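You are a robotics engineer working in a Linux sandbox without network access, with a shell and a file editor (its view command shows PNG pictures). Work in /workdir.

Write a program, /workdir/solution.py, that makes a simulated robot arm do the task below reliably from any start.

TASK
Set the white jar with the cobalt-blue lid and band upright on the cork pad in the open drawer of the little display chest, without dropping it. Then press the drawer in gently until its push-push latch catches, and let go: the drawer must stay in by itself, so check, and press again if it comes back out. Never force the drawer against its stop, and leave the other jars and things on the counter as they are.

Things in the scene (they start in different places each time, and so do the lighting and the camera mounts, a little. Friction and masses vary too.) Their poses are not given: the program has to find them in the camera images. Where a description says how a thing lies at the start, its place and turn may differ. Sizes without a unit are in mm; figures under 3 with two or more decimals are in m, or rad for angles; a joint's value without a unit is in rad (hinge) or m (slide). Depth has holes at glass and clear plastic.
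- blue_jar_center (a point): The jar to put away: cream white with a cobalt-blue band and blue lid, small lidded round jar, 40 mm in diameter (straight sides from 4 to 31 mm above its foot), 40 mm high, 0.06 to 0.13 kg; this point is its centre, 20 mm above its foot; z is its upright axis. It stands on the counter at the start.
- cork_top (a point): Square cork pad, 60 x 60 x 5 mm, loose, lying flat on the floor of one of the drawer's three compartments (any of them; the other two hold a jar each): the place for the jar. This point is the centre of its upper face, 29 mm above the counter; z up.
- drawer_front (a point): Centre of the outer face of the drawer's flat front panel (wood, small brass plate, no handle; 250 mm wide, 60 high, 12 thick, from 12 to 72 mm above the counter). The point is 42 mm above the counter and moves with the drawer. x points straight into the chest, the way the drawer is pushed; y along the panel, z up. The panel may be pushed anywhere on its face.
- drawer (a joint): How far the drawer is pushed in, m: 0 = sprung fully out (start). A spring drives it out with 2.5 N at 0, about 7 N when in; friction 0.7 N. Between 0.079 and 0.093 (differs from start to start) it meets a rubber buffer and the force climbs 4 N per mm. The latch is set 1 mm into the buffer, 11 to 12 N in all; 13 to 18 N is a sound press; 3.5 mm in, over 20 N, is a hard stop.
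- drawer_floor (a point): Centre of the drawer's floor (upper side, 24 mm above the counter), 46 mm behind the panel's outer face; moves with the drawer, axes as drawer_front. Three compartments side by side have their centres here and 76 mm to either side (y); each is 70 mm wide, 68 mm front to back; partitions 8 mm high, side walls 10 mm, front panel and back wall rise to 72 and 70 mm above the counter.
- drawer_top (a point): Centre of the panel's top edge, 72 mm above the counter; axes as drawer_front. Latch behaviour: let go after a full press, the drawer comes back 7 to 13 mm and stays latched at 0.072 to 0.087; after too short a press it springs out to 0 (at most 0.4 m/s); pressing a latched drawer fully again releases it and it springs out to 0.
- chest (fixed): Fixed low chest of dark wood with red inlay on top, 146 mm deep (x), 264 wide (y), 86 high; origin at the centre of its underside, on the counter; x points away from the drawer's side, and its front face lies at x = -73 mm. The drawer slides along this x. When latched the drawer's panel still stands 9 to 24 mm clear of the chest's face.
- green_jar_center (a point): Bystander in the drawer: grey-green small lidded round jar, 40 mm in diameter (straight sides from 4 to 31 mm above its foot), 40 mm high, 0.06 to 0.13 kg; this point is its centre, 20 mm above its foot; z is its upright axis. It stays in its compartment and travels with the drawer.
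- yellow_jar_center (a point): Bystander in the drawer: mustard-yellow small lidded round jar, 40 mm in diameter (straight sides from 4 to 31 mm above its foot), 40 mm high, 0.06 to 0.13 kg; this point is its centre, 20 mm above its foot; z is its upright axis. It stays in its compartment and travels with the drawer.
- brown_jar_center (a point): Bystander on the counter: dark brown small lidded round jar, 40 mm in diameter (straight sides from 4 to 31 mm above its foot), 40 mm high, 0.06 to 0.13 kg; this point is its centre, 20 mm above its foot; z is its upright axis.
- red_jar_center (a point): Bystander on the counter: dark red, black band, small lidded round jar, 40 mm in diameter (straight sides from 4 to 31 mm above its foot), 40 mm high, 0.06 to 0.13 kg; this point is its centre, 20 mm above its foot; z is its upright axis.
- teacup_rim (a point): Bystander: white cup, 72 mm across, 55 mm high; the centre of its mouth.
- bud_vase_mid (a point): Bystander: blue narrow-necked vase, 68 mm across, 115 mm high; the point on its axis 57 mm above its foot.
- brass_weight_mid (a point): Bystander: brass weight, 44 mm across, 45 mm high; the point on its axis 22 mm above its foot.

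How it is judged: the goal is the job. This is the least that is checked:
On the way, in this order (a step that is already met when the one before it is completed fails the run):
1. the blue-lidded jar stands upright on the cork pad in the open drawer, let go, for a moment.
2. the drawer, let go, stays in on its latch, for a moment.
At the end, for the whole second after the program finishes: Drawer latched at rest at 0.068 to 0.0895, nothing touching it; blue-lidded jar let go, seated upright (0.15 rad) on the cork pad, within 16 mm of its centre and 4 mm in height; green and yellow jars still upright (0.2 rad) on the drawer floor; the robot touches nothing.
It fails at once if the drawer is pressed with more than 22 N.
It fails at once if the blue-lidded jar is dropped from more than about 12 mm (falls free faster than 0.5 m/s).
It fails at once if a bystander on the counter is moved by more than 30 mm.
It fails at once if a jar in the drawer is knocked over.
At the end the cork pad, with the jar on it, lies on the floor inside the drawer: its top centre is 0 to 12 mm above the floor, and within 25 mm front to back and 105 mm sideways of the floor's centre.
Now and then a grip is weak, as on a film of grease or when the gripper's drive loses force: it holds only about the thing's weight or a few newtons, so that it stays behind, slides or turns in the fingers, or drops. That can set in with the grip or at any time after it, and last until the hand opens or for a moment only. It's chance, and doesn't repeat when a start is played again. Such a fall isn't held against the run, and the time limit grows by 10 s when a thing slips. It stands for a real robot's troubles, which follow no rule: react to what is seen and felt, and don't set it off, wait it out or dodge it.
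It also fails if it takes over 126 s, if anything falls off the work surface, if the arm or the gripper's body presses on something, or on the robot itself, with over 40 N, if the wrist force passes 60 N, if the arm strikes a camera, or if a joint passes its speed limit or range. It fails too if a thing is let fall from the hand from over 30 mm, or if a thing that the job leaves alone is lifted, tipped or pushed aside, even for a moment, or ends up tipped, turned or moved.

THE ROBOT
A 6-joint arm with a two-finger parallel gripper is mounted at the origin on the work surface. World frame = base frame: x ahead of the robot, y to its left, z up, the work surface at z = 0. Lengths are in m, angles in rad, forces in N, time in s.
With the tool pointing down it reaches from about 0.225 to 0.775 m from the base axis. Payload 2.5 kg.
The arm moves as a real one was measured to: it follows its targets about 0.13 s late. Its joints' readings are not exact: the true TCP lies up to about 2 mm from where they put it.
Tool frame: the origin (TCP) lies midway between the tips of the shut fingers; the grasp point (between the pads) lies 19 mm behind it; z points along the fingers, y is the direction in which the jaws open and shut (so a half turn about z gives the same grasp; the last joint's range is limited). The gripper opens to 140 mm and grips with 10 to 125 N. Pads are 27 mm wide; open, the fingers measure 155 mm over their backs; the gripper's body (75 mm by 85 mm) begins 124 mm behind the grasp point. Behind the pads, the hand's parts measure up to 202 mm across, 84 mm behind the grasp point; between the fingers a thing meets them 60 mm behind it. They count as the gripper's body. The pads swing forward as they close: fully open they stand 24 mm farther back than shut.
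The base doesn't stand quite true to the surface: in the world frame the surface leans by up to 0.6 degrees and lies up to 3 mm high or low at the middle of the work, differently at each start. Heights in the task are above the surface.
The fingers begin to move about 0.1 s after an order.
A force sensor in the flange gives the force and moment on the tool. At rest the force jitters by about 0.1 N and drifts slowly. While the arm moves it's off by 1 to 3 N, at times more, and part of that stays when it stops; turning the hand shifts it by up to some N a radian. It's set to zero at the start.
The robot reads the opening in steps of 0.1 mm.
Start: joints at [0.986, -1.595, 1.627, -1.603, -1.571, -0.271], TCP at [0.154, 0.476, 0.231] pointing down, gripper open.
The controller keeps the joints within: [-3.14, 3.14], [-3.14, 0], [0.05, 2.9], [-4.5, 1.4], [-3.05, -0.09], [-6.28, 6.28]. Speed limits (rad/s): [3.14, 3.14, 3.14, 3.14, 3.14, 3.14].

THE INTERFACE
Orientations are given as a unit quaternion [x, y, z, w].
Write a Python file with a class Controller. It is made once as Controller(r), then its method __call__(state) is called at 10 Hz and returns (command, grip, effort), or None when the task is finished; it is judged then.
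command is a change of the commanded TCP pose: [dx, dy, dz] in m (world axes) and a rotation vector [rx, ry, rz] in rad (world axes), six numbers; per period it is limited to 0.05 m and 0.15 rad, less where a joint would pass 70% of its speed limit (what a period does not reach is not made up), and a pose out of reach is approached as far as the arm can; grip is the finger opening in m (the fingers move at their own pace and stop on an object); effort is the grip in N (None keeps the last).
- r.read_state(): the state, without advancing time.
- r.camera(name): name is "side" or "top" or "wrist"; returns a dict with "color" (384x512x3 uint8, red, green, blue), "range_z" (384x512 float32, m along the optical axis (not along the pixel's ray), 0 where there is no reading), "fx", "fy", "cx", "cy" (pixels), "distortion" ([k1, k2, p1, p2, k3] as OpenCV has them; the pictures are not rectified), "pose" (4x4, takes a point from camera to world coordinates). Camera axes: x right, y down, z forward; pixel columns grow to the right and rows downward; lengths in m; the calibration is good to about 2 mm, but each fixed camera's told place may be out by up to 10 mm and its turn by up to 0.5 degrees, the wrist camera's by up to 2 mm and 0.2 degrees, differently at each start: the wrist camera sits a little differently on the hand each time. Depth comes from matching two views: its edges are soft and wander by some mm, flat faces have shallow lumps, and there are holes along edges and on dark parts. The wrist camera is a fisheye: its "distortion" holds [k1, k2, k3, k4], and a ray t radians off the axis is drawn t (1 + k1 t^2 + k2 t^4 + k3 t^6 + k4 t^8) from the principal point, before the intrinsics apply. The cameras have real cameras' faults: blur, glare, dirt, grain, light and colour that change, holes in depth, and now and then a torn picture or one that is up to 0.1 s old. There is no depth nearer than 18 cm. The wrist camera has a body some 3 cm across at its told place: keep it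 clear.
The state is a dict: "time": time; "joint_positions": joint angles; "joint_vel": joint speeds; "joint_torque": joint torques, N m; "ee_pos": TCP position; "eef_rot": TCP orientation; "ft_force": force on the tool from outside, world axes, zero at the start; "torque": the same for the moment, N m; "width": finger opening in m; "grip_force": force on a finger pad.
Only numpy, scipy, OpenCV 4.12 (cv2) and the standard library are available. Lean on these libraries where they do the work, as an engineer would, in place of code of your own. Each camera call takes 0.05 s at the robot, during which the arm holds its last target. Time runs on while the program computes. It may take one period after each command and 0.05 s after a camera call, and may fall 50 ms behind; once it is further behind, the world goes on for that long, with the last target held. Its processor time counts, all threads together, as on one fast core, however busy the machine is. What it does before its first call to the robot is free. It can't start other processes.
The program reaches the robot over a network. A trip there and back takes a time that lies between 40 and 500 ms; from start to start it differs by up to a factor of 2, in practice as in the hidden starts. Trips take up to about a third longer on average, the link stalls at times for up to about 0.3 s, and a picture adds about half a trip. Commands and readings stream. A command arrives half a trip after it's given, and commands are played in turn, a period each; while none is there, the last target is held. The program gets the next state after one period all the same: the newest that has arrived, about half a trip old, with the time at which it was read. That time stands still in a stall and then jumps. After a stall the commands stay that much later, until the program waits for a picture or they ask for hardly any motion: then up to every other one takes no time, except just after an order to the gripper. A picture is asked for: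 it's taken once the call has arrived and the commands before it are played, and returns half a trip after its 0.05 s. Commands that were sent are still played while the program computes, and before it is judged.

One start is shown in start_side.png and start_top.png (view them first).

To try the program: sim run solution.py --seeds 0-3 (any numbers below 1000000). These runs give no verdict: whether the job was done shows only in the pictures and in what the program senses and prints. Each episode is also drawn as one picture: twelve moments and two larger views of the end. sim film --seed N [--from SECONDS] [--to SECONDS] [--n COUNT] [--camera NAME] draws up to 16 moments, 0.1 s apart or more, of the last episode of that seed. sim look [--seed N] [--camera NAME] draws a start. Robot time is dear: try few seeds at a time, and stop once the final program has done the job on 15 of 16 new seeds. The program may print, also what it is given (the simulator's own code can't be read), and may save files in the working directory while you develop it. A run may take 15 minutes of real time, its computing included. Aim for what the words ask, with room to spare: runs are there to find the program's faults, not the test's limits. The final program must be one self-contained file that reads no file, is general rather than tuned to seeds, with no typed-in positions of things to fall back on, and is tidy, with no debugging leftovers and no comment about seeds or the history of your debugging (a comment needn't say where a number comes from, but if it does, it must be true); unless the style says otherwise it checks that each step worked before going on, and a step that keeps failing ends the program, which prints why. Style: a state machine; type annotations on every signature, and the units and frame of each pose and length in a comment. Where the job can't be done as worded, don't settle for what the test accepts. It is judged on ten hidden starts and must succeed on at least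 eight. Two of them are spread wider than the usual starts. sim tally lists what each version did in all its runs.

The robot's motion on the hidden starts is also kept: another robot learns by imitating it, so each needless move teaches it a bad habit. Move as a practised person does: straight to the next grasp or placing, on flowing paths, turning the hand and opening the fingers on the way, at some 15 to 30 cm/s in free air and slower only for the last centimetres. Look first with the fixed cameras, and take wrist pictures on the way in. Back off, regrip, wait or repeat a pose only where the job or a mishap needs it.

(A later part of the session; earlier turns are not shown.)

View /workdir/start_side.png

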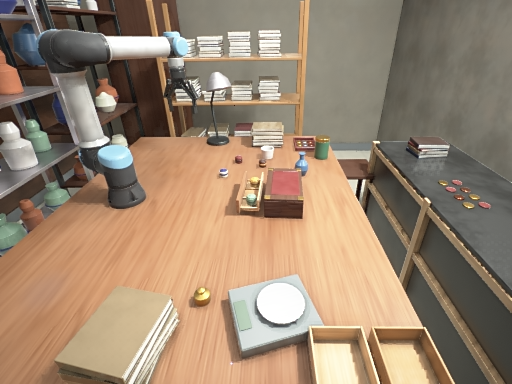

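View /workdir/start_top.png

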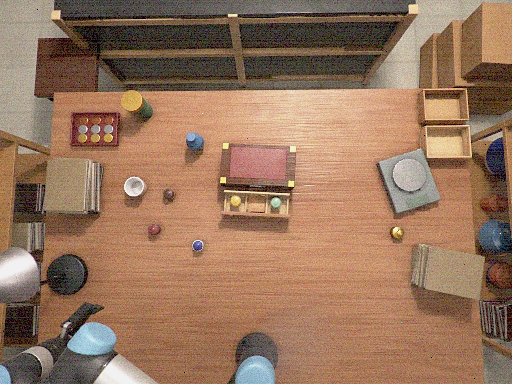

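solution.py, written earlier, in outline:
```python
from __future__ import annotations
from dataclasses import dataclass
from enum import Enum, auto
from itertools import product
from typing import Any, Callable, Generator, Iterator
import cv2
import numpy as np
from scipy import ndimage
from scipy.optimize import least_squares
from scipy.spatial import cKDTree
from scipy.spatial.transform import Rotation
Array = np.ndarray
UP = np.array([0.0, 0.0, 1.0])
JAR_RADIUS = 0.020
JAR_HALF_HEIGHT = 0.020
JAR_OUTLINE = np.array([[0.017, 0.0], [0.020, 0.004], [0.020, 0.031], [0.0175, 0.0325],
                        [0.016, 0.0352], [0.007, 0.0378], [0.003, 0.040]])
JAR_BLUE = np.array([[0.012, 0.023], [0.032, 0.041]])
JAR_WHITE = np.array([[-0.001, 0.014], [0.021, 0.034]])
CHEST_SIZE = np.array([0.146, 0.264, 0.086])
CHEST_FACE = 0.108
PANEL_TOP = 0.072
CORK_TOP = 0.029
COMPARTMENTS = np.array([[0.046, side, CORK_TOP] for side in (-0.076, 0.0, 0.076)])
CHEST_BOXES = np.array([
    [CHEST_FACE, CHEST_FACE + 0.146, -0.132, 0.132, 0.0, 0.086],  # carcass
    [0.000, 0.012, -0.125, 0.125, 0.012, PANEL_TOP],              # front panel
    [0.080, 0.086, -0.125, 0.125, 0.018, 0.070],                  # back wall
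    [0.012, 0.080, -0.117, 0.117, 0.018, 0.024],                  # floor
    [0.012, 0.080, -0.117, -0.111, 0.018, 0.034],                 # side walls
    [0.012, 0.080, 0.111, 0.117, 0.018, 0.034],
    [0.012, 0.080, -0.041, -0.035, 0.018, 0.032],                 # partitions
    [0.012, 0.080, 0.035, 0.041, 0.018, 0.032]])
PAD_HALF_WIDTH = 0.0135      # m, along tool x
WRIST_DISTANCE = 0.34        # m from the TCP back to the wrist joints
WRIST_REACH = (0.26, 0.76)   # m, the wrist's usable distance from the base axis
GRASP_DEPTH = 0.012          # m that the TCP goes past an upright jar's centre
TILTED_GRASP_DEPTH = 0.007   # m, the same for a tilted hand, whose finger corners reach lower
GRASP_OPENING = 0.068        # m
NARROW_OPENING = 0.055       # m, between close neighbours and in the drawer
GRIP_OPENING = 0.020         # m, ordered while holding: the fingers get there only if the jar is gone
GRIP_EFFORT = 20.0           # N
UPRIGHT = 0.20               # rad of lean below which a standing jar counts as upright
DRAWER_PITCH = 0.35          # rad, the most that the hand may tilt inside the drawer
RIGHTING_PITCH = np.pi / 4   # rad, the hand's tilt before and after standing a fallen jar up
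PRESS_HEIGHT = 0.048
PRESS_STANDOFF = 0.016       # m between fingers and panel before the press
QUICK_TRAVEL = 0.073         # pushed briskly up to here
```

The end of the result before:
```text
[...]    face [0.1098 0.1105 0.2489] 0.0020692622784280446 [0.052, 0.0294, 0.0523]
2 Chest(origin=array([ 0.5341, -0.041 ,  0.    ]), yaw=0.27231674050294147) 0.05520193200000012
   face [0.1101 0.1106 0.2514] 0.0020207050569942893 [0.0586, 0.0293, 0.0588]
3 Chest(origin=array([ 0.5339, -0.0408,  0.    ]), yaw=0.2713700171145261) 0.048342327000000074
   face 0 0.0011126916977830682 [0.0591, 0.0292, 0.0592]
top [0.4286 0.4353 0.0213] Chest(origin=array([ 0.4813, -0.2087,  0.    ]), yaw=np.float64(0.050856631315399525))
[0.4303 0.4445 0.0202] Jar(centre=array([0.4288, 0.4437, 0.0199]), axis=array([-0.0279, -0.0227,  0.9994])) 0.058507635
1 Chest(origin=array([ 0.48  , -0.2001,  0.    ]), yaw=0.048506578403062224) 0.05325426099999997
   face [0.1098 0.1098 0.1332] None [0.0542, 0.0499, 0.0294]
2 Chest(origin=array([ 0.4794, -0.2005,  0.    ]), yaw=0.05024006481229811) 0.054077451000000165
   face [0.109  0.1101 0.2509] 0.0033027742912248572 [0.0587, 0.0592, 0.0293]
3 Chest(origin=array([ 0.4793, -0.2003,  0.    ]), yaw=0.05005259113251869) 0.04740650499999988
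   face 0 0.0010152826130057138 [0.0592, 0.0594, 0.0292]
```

```bash
cd /workdir; cat > devtail.py <<'E'

import pickle, time as _t
_Base = Controller
class _R:
    def __init__(s, r, pics): s.r=r; s.pics=pics
    def read_state(s): return s.r.read_state()
    def camera(s, n):
        c=s.r.camera(n); s.pics.append((n,c,s.r.read_state())); return c
class Controller(_Base):
    def __init__(s, r):
        s.pics=[]; s.log=[]; s.name=''; s.k=0
        for n in 'survey reach grasp carry place withdraw press check_latch search stand_up'.split():
            setattr(s,n,s.wrapped(n,getattr(s,n)))
        super().__init__(_R(r,s.pics))
    def wrapped(s,n,f):
        def g():
            s.name=n; s.k=0; t=s.state['time']
            out=yield from f()
            x=''
            if n=='reach': x=f'{s.jar.centre.round(4)} {s.jar.axis.round(2)} yaw {s.target[3]:.2f}'
            if n in('grasp','carry') and hasattr(s,'held_at'): x=f'held {(s.held_at*1000).round(1)} pitch {s.righting_pitch:.2f} w {s.state["width"]:.4f} f {s.state["grip_force"]:.1f}'
            print(f'{t:.1f} {n} -> {out.name} {x}')
            return out
        return g
    def on_pad(s,j):
        if s.name=='withdraw': print('   pad error',((s.chest.to_drawer(j.centre)-s.compartment-.02*UP)*1000).round(1),j.axis.round(2))
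        return super().on_pad(j)
    def hook(s,out): return out
    def __call__(s, st):
        out=super().__call__(st); s.k+=1
        if out is not None: out=s.hook(out)
        s.log.append((s.name,st,s.target.copy(),s.opening))
        if out is None:
            f=f'/workdir/data/run_{_t.time_ns()%10**9}.pkl'; print(f)
            pickle.dump((s.pics,s.log,getattr(s,'chest',None)),open(f,'wb'))
        return out
E
cat solution.py devtail.py > dev.py; sim run dev.py --seeds 1-3
```

```text
seed 1: ran (40.54 s, 0.58 s of it while the program computed)
  peaks (forces smoothed over 0.04 s; joint_speed as a share of its limit): {'wrist_N': 14.64, 'joint_speed': 0.32}
  printed:
    0.0 survey -> REACH 
    0.4 reach -> GRASP [0.4942 0.3813 0.0199] [-0.01 -0.02  1.  ] yaw 0.56
    3.7 grasp -> CARRY held [  0.   0. -12.] pitch 0.00 w 0.0389 f 20.4
    7.0 carry -> PLACE held [ -2.9  -1.3 -11.9] pitch 0.00 w 0.0389 f 20.1
    11.1 place -> WITHDRAW 
       pad error [ 0.4 -0.  -0.2] [-0.01 -0.01  1.  ]
    13.1 withdraw -> PRESS 
    15.5 press -> CHECK_LATCH 
    38.1 check_latch -> DONE 
    Done: the jar is on the pad and the drawer is latched.
    /workdir/data/run_876723886.pkl
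seed 2: ran (43.3 s, 0.53 s of it while the program computed)
  peaks (forces smoothed over 0.04 s; joint_speed as a share of its limit): {'wrist_N': 18.15, 'joint_speed': 0.31}
  printed:
    0.0 survey -> REACH 
    0.5 reach -> GRASP [0.4569 0.3055 0.0197] [-0.01 -0.    1.  ] yaw 0.35
    4.0 grasp -> CARRY held [  0.   0. -12.] pitch 0.00 w 0.0387 f 20.0
    7.4 carry -> PLACE held [ -1.6   0.4 -11.5] pitch 0.00 w 0.0387 f 20.0
    11.8 place -> WITHDRAW 
       pad error [ 0.7 -0.3 -0.5] [0.01 0.01 1.  ]
    15.5 withdraw -> PRESS 
    18.1 press -> CHECK_LATCH 
    40.7 check_latch -> DONE 
    Done: the jar is on the pad and the drawer is latched.
    /workdir/data/run_578757247.pkl
seed 3: stopped at 13.73 s: the force at the wrist passed 60 N (13.73 s, 0.48 s of it while the program computed)
  peaks (forces smoothed over 0.04 s; joint_speed as a share of its limit): {'wrist_N': 60.08, 'joint_speed': 0.31}
  printed:
    0.0 survey -> REACH 
    0.5 reach -> GRASP [0.4289 0.4438 0.0198] [ 0.01 -0.    1.  ] yaw 0.41
    3.9 grasp -> CARRY held [  0.   0. -12.] pitch 0.00 w 0.0387 f 20.0
    7.2 carry -> PLACE held [ -1.2  -0.  -12. ] pitch 0.00 w 0.0387 f 20.0
seed 1 drawn, picture: /workdir/pics/film_12_1.png
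seed 2 drawn, picture: /workdir/pics/film_12_2.png
seed 3 drawn, picture: /workdir/pics/film_12_3.png
3 run
```

```bash
cd /workdir; cat > lg.py <<'E'
import pickle,sys,numpy as np
from solution import *
import solution
class U(pickle.Unpickler):
    def find_class(s,m,n):
        return getattr(solution,n) if n in('Chest','Jar') else super().find_class(m,n)
def load(f): return U(open(f,'rb')).load()
if __name__=='__main__':
    pics,log,ch=load(sys.argv[1]);ex=heading(ch.yaw)
    for n,st,p,w in log:
        if n in sys.argv[2].split(',') and (len(sys.argv)<4 or st['time']<float(sys.argv[3])):
            print(n,round(st['time'],2),(ch.to_drawer(p[:3])*1000+[13.5,0,0]).round(1),(ch.to_drawer(st['ee_pos'])*1000+[13.5,0,0]).round(1),'F',round(st['ft_force']@ex,1),st['ft_force'][2].round(1),w,round(st['width'],4),round(st['grip_force'],1))
E
python3 lg.py data/run_578757247.pkl grasp,place,press 29; sim film --seed 3 --from 12.2 --to 13.8 --n 12 --camera wrist
```

```text
grasp 3.15 [ 58.2 399.5  94.2] [ 37.  410.4 103.4] F 0.8 0.6 0.068 0.0679 0.0
grasp 4.22 [ 58.1 399.5  93.9] [ 58.2 399.5  94.3] F -0.5 0.4 0.068 0.0679 0.0
grasp 4.33 [ 57.8 399.5  93.1] [ 58.2 399.5  94.3] F -0.9 0.3 0.068 0.0679 0.0
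grasp 4.42 [ 57.2 399.5  91.8] [ 58.2 399.5  94.2] F -1.1 0.7 0.068 0.0679 0.0
grasp 4.52 [ 56.5 399.5  90. ] [ 58.2 399.5  94.2] F -0.8 0.4 0.068 0.0679 0.0
grasp 4.62 [ 55.7 399.5  88. ] [ 58.2 399.5  94.2] F -0.7 0.3 0.068 0.0679 0.0
grasp 4.72 [ 54.9 399.4  85.9] [ 58.2 399.5  94.2] F -0.6 0.6 0.068 0.0679 0.0
grasp 4.79 [ 54.1 399.4  83.8] [ 58.2 399.5  94.2] F -0.5 0.5 0.068 0.0679 0.0
grasp 4.92 [ 53.3 399.4  81.7] [ 58.1 399.5  93.9] F -1.1 0.3 0.068 0.0679 0.0
grasp 5.03 [ 52.5 399.4  79.6] [ 57.8 399.5  93.2] F -1.5 -0.9 0.068 0.0679 0.0
grasp 5.12 [ 51.7 399.3  77.5] [ 57.4 399.5  92.1] F -0.5 -0.2 0.068 0.0679 0.0
grasp 5.22 [ 50.8 399.3  75.4] [ 56.8 399.5  90.7] F -0.9 -0.8 0.068 0.0679 0.0
grasp 5.31 [ 50.  399.3  73.3] [ 56.1 399.5  89. ] F -0.7 -1.1 0.068 0.0679 0.0
grasp 5.42 [ 49.2 399.3  71.2] [ 55.5 399.5  87.1] F -1.4 0.4 0.068 0.0679 0.0
grasp 5.52 [ 48.4 399.2  69.2] [ 54.7 399.4  85.1] F -1.5 0.7 0.068 0.0679 0.0
grasp 5.62 [ 47.8 399.2  67.5] [ 53.8 399.4  82.9] F -0.2 0.6 0.068 0.0679 0.0
grasp 5.72 [ 47.3 399.2  65.3] [ 53.  399.4  81. ] F 0.6 0.7 0.068 0.0679 0.0
grasp 5.78 [ 47.  399.2  54.6] [ 52.5 399.4  79.6] F -0.1 1.1 0.068 0.0679 0.0
grasp 5.91 [ 47.  399.2  39. ] [ 51.4 399.3  76.9] F 0.4 0.7 0.068 0.0679 0.0
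grasp 6.01 [ 47.  399.2  25.5] [ 50.6 399.3  74.9] F -0.1 -0.1 0.068 0.0679 0.0
grasp 6.12 [ 47.  399.2  17.4] [ 49.7 399.3  72.4] F 0.3 0.5 0.068 0.0679 0.0
grasp 6.22 [ 47.  399.2  13.4] [ 48.9 399.3  70.5] F 0.6 0.1 0.068 0.0679 0.0
grasp 6.33 [ 47.  399.2  11.4] [ 48.2 399.2  68.5] F 0.4 0.1 0.068 0.0679 0.0
grasp 6.42 [ 47.  399.2  10.7] [ 47.7 399.3  66.3] F 0.3 0.8 0.068 0.0679 0.0
grasp 6.53 [ 47.  399.2  10.6] [ 47.5 399.3  59.6] F 0.9 0.5 0.068 0.0679 0.0
grasp 6.63 [ 47.  399.2  10.6] [ 47.3 399.3  46.1] F -0.7 0.1 0.02 0.0679 0.0
grasp 6.72 [ 47.  399.2  10.6] [ 47.1 399.2  33.5] F 1.0 -1.0 0.02 0.0679 0.0
grasp 6.79 [ 47.  399.2  10.6] [ 47.  399.2  25.9] F 1.0 -0.5 0.02 0.0679 0.0
grasp 6.9 [ 47.  399.2  10.6] [ 46.9 399.2  17.7] F -0.0 -0.0 0.02 0.0679 0.0
grasp 7.03 [ 47.  399.2  10.6] [ 46.9 399.2  12.9] F 0.3 -0.1 0.02 0.0679 0.0
grasp 7.12 [ 47.  399.2  10.6] [ 47.  399.2  11.4] F 0.3 0.2 0.02 0.0679 0.0
grasp 7.22 [ 47.  399.2  10.6] [ 47.  399.2  10.8] F -0.4 0.2 0.02 0.0679 0.0
grasp 7.29 [ 47.  399.2  10.6] [ 47.  399.2  10.7] F -0.5 0.4 0.02 0.0639 0.0
place 10.92 [ 58.    5.  113.1] [ 57.4  24.1 113.6] F -1.4 0.2 0.02 0.0387 20.0
place 11.95 [ 59.    3.8 109.2] [ 57.8   5.3 113.6] F -1.5 -0.3 0.02 0.0387 20.0
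place 12.06 [60.7  1.6 99.2] [ 57.8   5.3 113.6] F -1.6 -0.8 0.02 0.0387 20.0
place 12.2 [61.4  0.6 82.7] [ 57.8   5.3 113.6] F -1.7 -0.5 0.02 0.0387 20.0
place 12.31 [61.6  0.5 64.4] [ 57.8   5.3 113.6] F -1.4 -0.8 0.02 0.0387 20.0
place 12.35 [61.6  0.5 51. ] [ 57.8   5.3 113.6] F -1.1 -0.6 0.02 0.0387 20.0
place 12.5 [61.6  0.5 43.6] [ 57.8   5.2 113.5] F -1.4 -0.9 0.02 0.0387 20.0
place 12.56 [61.6  0.5 39.9] [ 58.    5.1 113. ] F -1.6 -0.1 0.02 0.0387 20.0
place 12.7 [61.6  0.5 37.9] [ 59.1   3.7 108.3] F -1.4 0.9 0.02 0.0387 20.0
place 12.78 [61.6  0.5 37.2] [ 60.1   2.4 102.8] F -0.8 0.2 0.02 0.0387 20.0
place 12.88 [61.6  0.5 37.1] [61.3  1.1 89.7] F -1.1 0.2 0.02 0.0387 20.0
place 12.97 [61.6  0.5 37.1] [61.6  0.6 74.5] F -1.2 -1.4 0.02 0.0387 20.0
place 13.09 [61.6  0.5 37.1] [61.4  0.6 57.3] F -1.3 -1.5 0.02 0.0387 20.0
place 13.21 [61.6  0.5 37.1] [61.4  0.6 47.1] F -1.3 -1.7 0.02 0.0387 20.0
place 13.28 [61.6  0.5 37.1] [61.4  0.6 43.3] F -1.1 -0.6 0.02 0.0387 20.0
place 13.39 [61.6  0.5 37.1] [61.5  0.5 39.4] F -1.0 -1.1 0.02 0.0387 20.0
place 13.5 [61.6  0.5 37.1] [61.5  0.5 37.7] F -1.4 -0.7 0.02 0.0387 20.0
place 13.57 [61.6  0.5 35.6] [61.5  0.5 37.3] F -1.7 -0.8 0.02 0.0387 20.0
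place 13.7 [61.6  0.5 35.6] [61.5  0.5 37.1] F -1.6 -0.2 0.02 0.0387 20.0
place 13.8 [61.6  0.5 35.6] [61.5  0.5 37.1] F -1.6 -0.0 0.02 0.0387 20.0
place 13.88 [61.6  0.5 35.6] [61.6  0.5 37.1] F -1.4 -0.1 0.02 0.0387 20.0
place 14.0 [61.6  0.5 35.6] [61.5  0.5 37.1] F -1.5 -0.0 0.02 0.0387 20.0
place 14.1 [61.6  0.5 35.6] [61.5  0.5 37.1] F -1.4 0.2 0.02 0.0387 20.0
place 14.2 [61.6  0.5 35.6] [61.6  0.5 37. ] F -1.9 1.1 0.02 0.0387 20.1
place 14.28 [61.6  0.5 35.6] [61.8  0.4 36.7] F -4.4 12.7 0.02 0.0387 20.9
place 14.37 [61.6  0.5 35.6] [62.1  0.3 36.6] F -4.5 16.8 0.02 0.0387 21.2
place 14.48 [61.6  0.5 35.6] [62.3  0.3 36.6] F -4.8 17.8 0.02 0.0387 21.2
place 14.59 [61.6  0.5 35.6] [62.3  0.3 36.6] F -4.5 17.7 0.02 0.0387 21.2
place 14.69 [61.6  0.5 35.6] [62.3  0.3 36.6] F -4.5 17.7 0.02 0.0387 21.2
place 14.78 [61.6  0.5 35.6] [62.3  0.3 36.6] F -4.6 17.5 0.02 0.0387 21.2
place 14.9 [61.6  0.5 35.6] [62.3  0.3 36.6] F -4.5 18.0 0.02 0.0387 21.2
place 14.99 [61.6  0.5 35.6] [62.3  0.3 36.6] F -4.7 17.9 0.02 0.0387 21.2
place 15.05 [61.6  0.5 35.6] [62.3  0.3 36.6] F -4.4 17.8 0.02 0.0387 21.2
place 15.18 [61.6  0.5 35.6] [62.3  0.3 36.6] F -4.6 17.4 0.055 0.0387 21.2
place 15.26 [61.6  0.5 35.6] [62.3  0.3 36.6] F -4.7 17.8 0.055 0.0387 21.2
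place 15.38 [61.6  0.5 35.6] [62.3  0.3 36.6] F -4.7 17.6 0.055 0.0387 21.2
press 17.19 [-15.2   0.2  47.7] [-13.5   0.1  74.4] F -2.4 -0.9 0.0 0.0 0.0
press 18.26 [-13.4   0.2  47.7] [-15.6   0.2  47.7] F -1.0 0.4 0.0 0.0 0.0
press 18.38 [-10.5   0.2  47.7] [-15.6   0.2  47.7] F -1.1 0.0 0.0 0.0 0.0
press 18.5 [-6.7  0.2 47.8] [-15.6   0.2  47.7] F -1.5 0.1 0.0 0.0 0.0
press 18.58 [-2.7  0.2 47.8] [-15.6   0.2  47.7] F -1.4 0.4 0.0 0.0 0.0
press 18.68 [ 1.4  0.2 47.8] [-15.6   0.2  47.7] F -1.1 -0.2 0.0 0.0 0.0
press 18.78 [ 6.9  0.2 47.8] [-15.5   0.3  47.7] F -1.1 0.2 0.0 0.0 0.0
press 18.87 [14.8  0.1 47.9] [-15.2   0.2  47.7] F -1.2 0.3 0.0 0.0 0.0
press 18.97 [23.7  0.1 47.9] [-14.1   0.2  47.7] F -1.4 -0.1 0.0 0.0 0.0
press 18.97 [32.7  0.1 48. ] [-14.1   0.2  47.7] F -1.4 -0.1 0.0 0.0 0.0
press 19.19 [41.7  0.1 48. ] [-8.4  0.2 47.8] F -1.6 -0.1 0.0 0.0 0.0
press 19.27 [50.7  0.1 48. ] [-5.3  0.2 47.8] F -1.5 -0.1 0.0 0.0 0.0
press 19.36 [59.6  0.  48.1] [-2.   0.2 47.8] F -1.3 -0.6 0.0 0.0 0.0
press 19.48 [67.5  0.  48.1] [ 1.5  0.2 47.8] F -1.8 -0.2 0.0 0.0 0.0
press 19.59 [71.8  0.  48.1] [ 6.9  0.2 47.8] F -7.1 2.7 0.0 0.0 2.2
press 19.69 [72.9  0.  48.1] [14.2  0.2 47.8] F -6.9 2.7 0.0 0.0 2.5
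press 19.78 [73.   0.  48.1] [21.9  0.2 47.9] F -7.1 3.9 0.0 0.0 2.7
press 19.88 [73.4  0.  48.2] [30.   0.2 47.9] F -7.9 3.8 0.0 -0.0 2.9
press 19.98 [73.7  0.  48.2] [39.   0.2 47.9] F -7.9 4.2 0.0 -0.0 3.1
press 20.08 [74.  -0.  48.2] [48.6  0.2 48. ] F -8.7 4.6 0.0 -0.0 3.4
press 20.18 [74.4 -0.  48.2] [57.4  0.2 48. ] F -8.7 4.9 0.0 -0.0 3.5
press 20.27 [74.8  0.  48.2] [64.4  0.2 48. ] F -7.9 4.8 0.0 -0.0 3.5
press 20.38 [75.1  0.  48.2] [69.5  0.2 48. ] F -7.8 4.6 0.0 -0.0 3.5
press 20.48 [75.4  0.  48.2] [71.8  0.2 48.1] F -8.0 6.0 0.0 -0.0 3.5
press 20.59 [75.8 -0.  48.2] [72.4  0.2 48.1] F -8.4 5.9 0.0 -0.0 3.5
press 20.68 [76.   0.  48.2] [72.8  0.2 48.1] F -8.3 5.6 0.0 -0.0 3.5
press 20.79 [76.   0.  48.2] [73.2  0.2 48.1] F -8.5 5.5 0.0 -0.0 3.5
press 20.88 [76.   0.  48.2] [73.4  0.2 48.1] F -8.4 5.6 0.0 -0.0 3.5
press 20.99 [76.1  0.  48.2] [73.8  0.2 48.1] F -8.7 5.3 0.0 -0.0 3.5
press 21.09 [76.4 -0.  48.2] [74.2  0.2 48.1] F -8.6 5.3 0.0 -0.0 3.5
press 21.18 [76.7 -0.  48.2] [74.5  0.2 48.1] F -8.8 5.7 0.0 -0.0 3.5
press 21.3 [77.1  0.  48.2] [74.9  0.2 48.1] F -8.9 5.4 0.0 -0.0 3.5
press 21.39 [77.4  0.  48.2] [75.2  0.2 48.1] F -8.6 5.4 0.0 -0.0 3.5
press 21.46 [77.7  0.  48.2] [75.4  0.2 48.1] F -8.4 5.5 0.0 -0.0 3.5
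press 21.59 [77.7 -0.  48.2] [75.5  0.2 48.1] F -8.5 5.7 0.0 -0.0 3.5
press 21.69 [77.8 -0.  48.2] [75.5  0.2 48.1] F -8.4 5.4 0.0 -0.0 3.5
press 21.77 [77.8  0.  48.2] [75.6  0.2 48.1] F -8.6 5.5 0.0 -0.0 3.5
press 21.84 [78.1 -0.  48.2] [75.7  0.2 48.1] F -8.1 5.4 0.0 -0.0 3.5
press 21.97 [78.3  0.  48.2] [76.1  0.2 48.1] F -8.7 5.7 0.0 -0.0 3.5
press 22.07 [78.7  0.  48.2] [76.4  0.2 48.1] F -8.0 5.7 0.0 -0.0 3.5
press 22.19 [79.  -0.  48.2] [76.9  0.2 48.1] F -8.6 5.5 0.0 -0.0 3.5
press 22.3 [79.4 -0.  48.2] [77.1  0.2 48.1] F -8.0 5.8 0.0 -0.0 3.5
press 22.38 [79.7  0.  48.2] [77.2  0.2 48.1] F -7.8 6.0 0.0 -0.0 3.5
press 22.49 [79.7  0.  48.2] [77.3  0.2 48.1] F -8.5 5.8 0.0 -0.0 3.5
press 22.57 [79.8 -0.  48.2] [77.5  0.2 48.1] F -8.4 5.5 0.0 -0.0 3.5
press 22.68 [80.  -0.  48.2] [77.8  0.2 48.1] F -8.7 5.8 0.0 -0.0 3.5
press 22.78 [80.2 -0.  48.2] [78.1  0.2 48.1] F -9.1 5.9 0.0 -0.0 3.5
press 22.89 [80.6 -0.  48.2] [78.5  0.2 48.1] F -8.7 5.8 0.0 -0.0 3.5
press 22.99 [80.9  0.  48.2] [78.8  0.2 48.1] F -8.7 5.5 0.0 -0.0 3.5
press 23.08 [81.3  0.  48.2] [79.   0.2 48.1] F -8.4 5.6 0.0 -0.0 3.5
press 23.19 [81.4 -0.  48.2] [79.2  0.2 48.1] F -8.6 6.1 0.0 -0.0 3.5
press 23.29 [81.5  0.  48.2] [79.3  0.2 48.1] F -8.7 6.3 0.0 -0.0 3.5
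press 23.36 [81.6  0.  48.2] [79.4  0.2 48.1] F -8.6 6.0 0.0 -0.0 3.5
press 23.48 [81.8 -0.  48.2] [79.6  0.2 48.1] F -9.1 6.2 0.0 -0.0 3.6
press 23.58 [82.1  0.  48.2] [79.9  0.2 48.1] F -8.7 6.2 0.0 -0.0 3.6
press 23.68 [82.4 -0.  48.2] [80.2  0.2 48.1] F -8.7 6.2 0.0 -0.0 3.6
press 23.78 [82.7 -0.  48.2] [80.6  0.2 48.1] F -9.0 6.3 0.0 -0.0 3.6
press 23.89 [83.  -0.  48.2] [80.8  0.2 48.1] F -8.9 6.4 0.0 -0.0 3.6
press 23.98 [83.1  0.  48.2] [80.9  0.2 48.1] F -9.0 6.2 0.0 -0.0 3.6
press 24.07 [83.3  0.  48.2] [81.   0.2 48.1] F -8.8 6.4 0.0 -0.0 3.6
press 24.18 [83.4  0.  48.2] [81.2  0.2 48.1] F -8.6 6.5 0.0 -0.0 3.6
press 24.24 [83.5 -0.  48.2] [81.3  0.2 48.1] F -8.8 6.4 0.0 -0.0 3.6
press 24.37 [83.9 -0.  48.2] [81.7  0.2 48.1] F -8.7 6.2 0.0 -0.0 3.6
press 24.48 [84.2 -0.  48.2] [82.   0.2 48.1] F -9.0 6.5 0.0 -0.0 3.6
press 24.57 [84.6  0.  48.2] [82.3  0.2 48.1] F -8.5 6.4 0.0 -0.0 3.6
press 24.69 [84.7  0.  48.2] [82.5  0.2 48.1] F -8.6 6.4 0.0 -0.0 3.6
press 24.78 [84.8  0.  48.2] [82.6  0.2 48.1] F -8.7 6.4 0.0 -0.0 3.6
press 24.86 [85.  -0.  48.2] [82.7  0.2 48.1] F -8.8 6.5 0.0 -0.0 3.6
press 24.98 [85.2  0.  48.2] [82.9  0.2 48.1] F -8.7 6.4 0.0 -0.0 3.6
press 25.07 [85.2 -0.  48.2] [83.1  0.2 48.1] F -9.2 6.1 0.0 -0.0 3.6
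press 25.18 [85.6  0.  48.2] [83.5  0.2 48.1] F -8.4 5.9 0.0 -0.0 3.6
press 25.29 [85.9  0.  48.2] [83.8  0.2 48.1] F -8.8 5.4 0.0 -0.0 3.6
press 25.38 [86.3  0.  48.2] [84.   0.2 48.1] F -8.8 5.8 0.0 -0.0 3.7
press 25.48 [86.4 -0.  48.2] [84.2  0.2 48.1] F -9.1 5.7 0.0 -0.0 3.7
press 25.59 [86.5 -0.  48.2] [84.4  0.2 48.1] F -9.2 5.9 0.0 -0.0 3.7
press 25.69 [86.7  0.  48.2] [84.5  0.2 48.1] F -8.9 6.1 0.0 -0.0 3.7
press 25.8 [86.8  0.  48.2] [84.7  0.2 48.1] F -8.9 6.1 0.0 -0.0 3.7
press 25.87 [87.1  0.  48.2] [84.8  0.2 48.1] F -8.5 5.8 0.0 -0.0 3.7
press 25.99 [87.5  0.  48.2] [85.2  0.2 48.1] F -8.6 5.7 0.0 -0.0 3.7
press 26.06 [87.7 -0.  48.2] [85.5  0.2 48.1] F -8.8 5.9 0.0 -0.0 3.7
press 26.18 [87.9  0.  48.2] [85.7  0.2 48.1] F -8.9 6.0 0.0 -0.0 3.7
press 26.29 [88.1 -0.  48.2] [85.9  0.2 48.1] F -8.9 6.0 0.0 -0.0 3.7
press 26.37 [88.2 -0.  48.2] [86.   0.2 48.1] F -9.0 5.4 0.0 -0.0 3.7
press 26.48 [88.4  0.  48.2] [86.2  0.2 48.1] F -8.6 5.7 0.0 -0.0 3.7
press 26.57 [88.6 -0.  48.2] [86.4  0.2 48.1] F -8.7 5.6 0.0 -0.0 3.7
press 26.65 [88.8  0.  48.2] [86.6  0.2 48.2] F -9.1 5.8 0.0 -0.0 3.7
press 26.79 [89.1 -0.  48.2] [87.   0.2 48.1] F -9.4 6.0 0.0 -0.0 3.7
press 26.88 [89.3  0.  48.2] [87.2  0.2 48.1] F -9.3 6.1 0.0 -0.0 3.7
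press 26.99 [89.4 -0.  48.2] [87.4  0.2 48.1] F -9.7 5.9 0.0 -0.0 3.7
press 27.09 [89.6  0.  48.2] [87.6  0.2 48.2] F -9.4 6.0 0.0 -0.0 3.7
press 27.19 [89.9 -0.  48.2] [87.8  0.2 48.2] F -9.0 5.6 0.0 -0.0 3.7
press 27.28 [90.1  0.  48.2] [88.   0.2 48.1] F -9.2 5.7 0.0 -0.0 3.7
press 27.38 [90.1  0.  48.2] [88.1  0.2 48.2] F -9.7 5.7 0.0 -0.0 3.8
press 27.48 [90.4 -0.  48.2] [88.4  0.2 48.2] F -9.5 6.1 0.0 -0.0 3.8
press 27.58 [90.7  0.  48.2] [88.6  0.2 48.2] F -9.3 5.6 0.0 -0.0 3.8
press 27.65 [90.8 -0.  48.2] [88.7  0.2 48.2] F -9.4 6.2 0.0 -0.0 3.8
press 27.78 [91.1 -0.  48.2] [88.9  0.2 48.2] F -9.2 6.3 0.0 -0.0 3.8
press 27.87 [91.3 -0.  48.2] [89.1  0.2 48.1] F -9.2 6.1 0.0 -0.0 3.8
press 27.98 [91.5  0.  48.2] [89.4  0.2 48.2] F -9.0 6.2 0.0 -0.0 3.8
press 28.08 [91.6 -0.  48.2] [89.5  0.2 48.2] F -9.2 6.1 0.0 -0.0 3.8
press 28.15 [91.7  0.  48.2] [89.6  0.2 48.2] F -9.2 5.9 0.0 -0.0 3.8
press 28.28 [92.  -0.  48.2] [89.9  0.2 48.2] F -9.5 6.0 0.0 -0.0 3.8
press 28.36 [92.2  0.  48.2] [90.1  0.2 48.2] F -9.4 6.0 0.0 -0.0 3.8
press 28.47 [92.4  0.  48.2] [90.3  0.2 48.2] F -9.2 5.7 0.0 -0.0 3.8
press 28.58 [92.8 -0.  48.2] [90.6  0.2 48.2] F -8.8 6.1 0.0 -0.0 3.8
press 28.68 [93.   0.  48.2] [90.8  0.2 48.2] F -8.8 6.4 0.0 -0.0 3.8
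press 28.79 [93.2 -0.  48.2] [91.   0.2 48.2] F -8.8 6.4 0.0 -0.0 3.8
press 28.89 [93.3 -0.  48.2] [91.1  0.2 48.2] F -8.7 6.0 0.0 -0.0 3.8
press 28.99 [93.5  0.  48.2] [91.3  0.2 48.2] F -8.8 6.3 0.0 -0.0 3.8
picture: /workdir/pics/part_0_3.png
```

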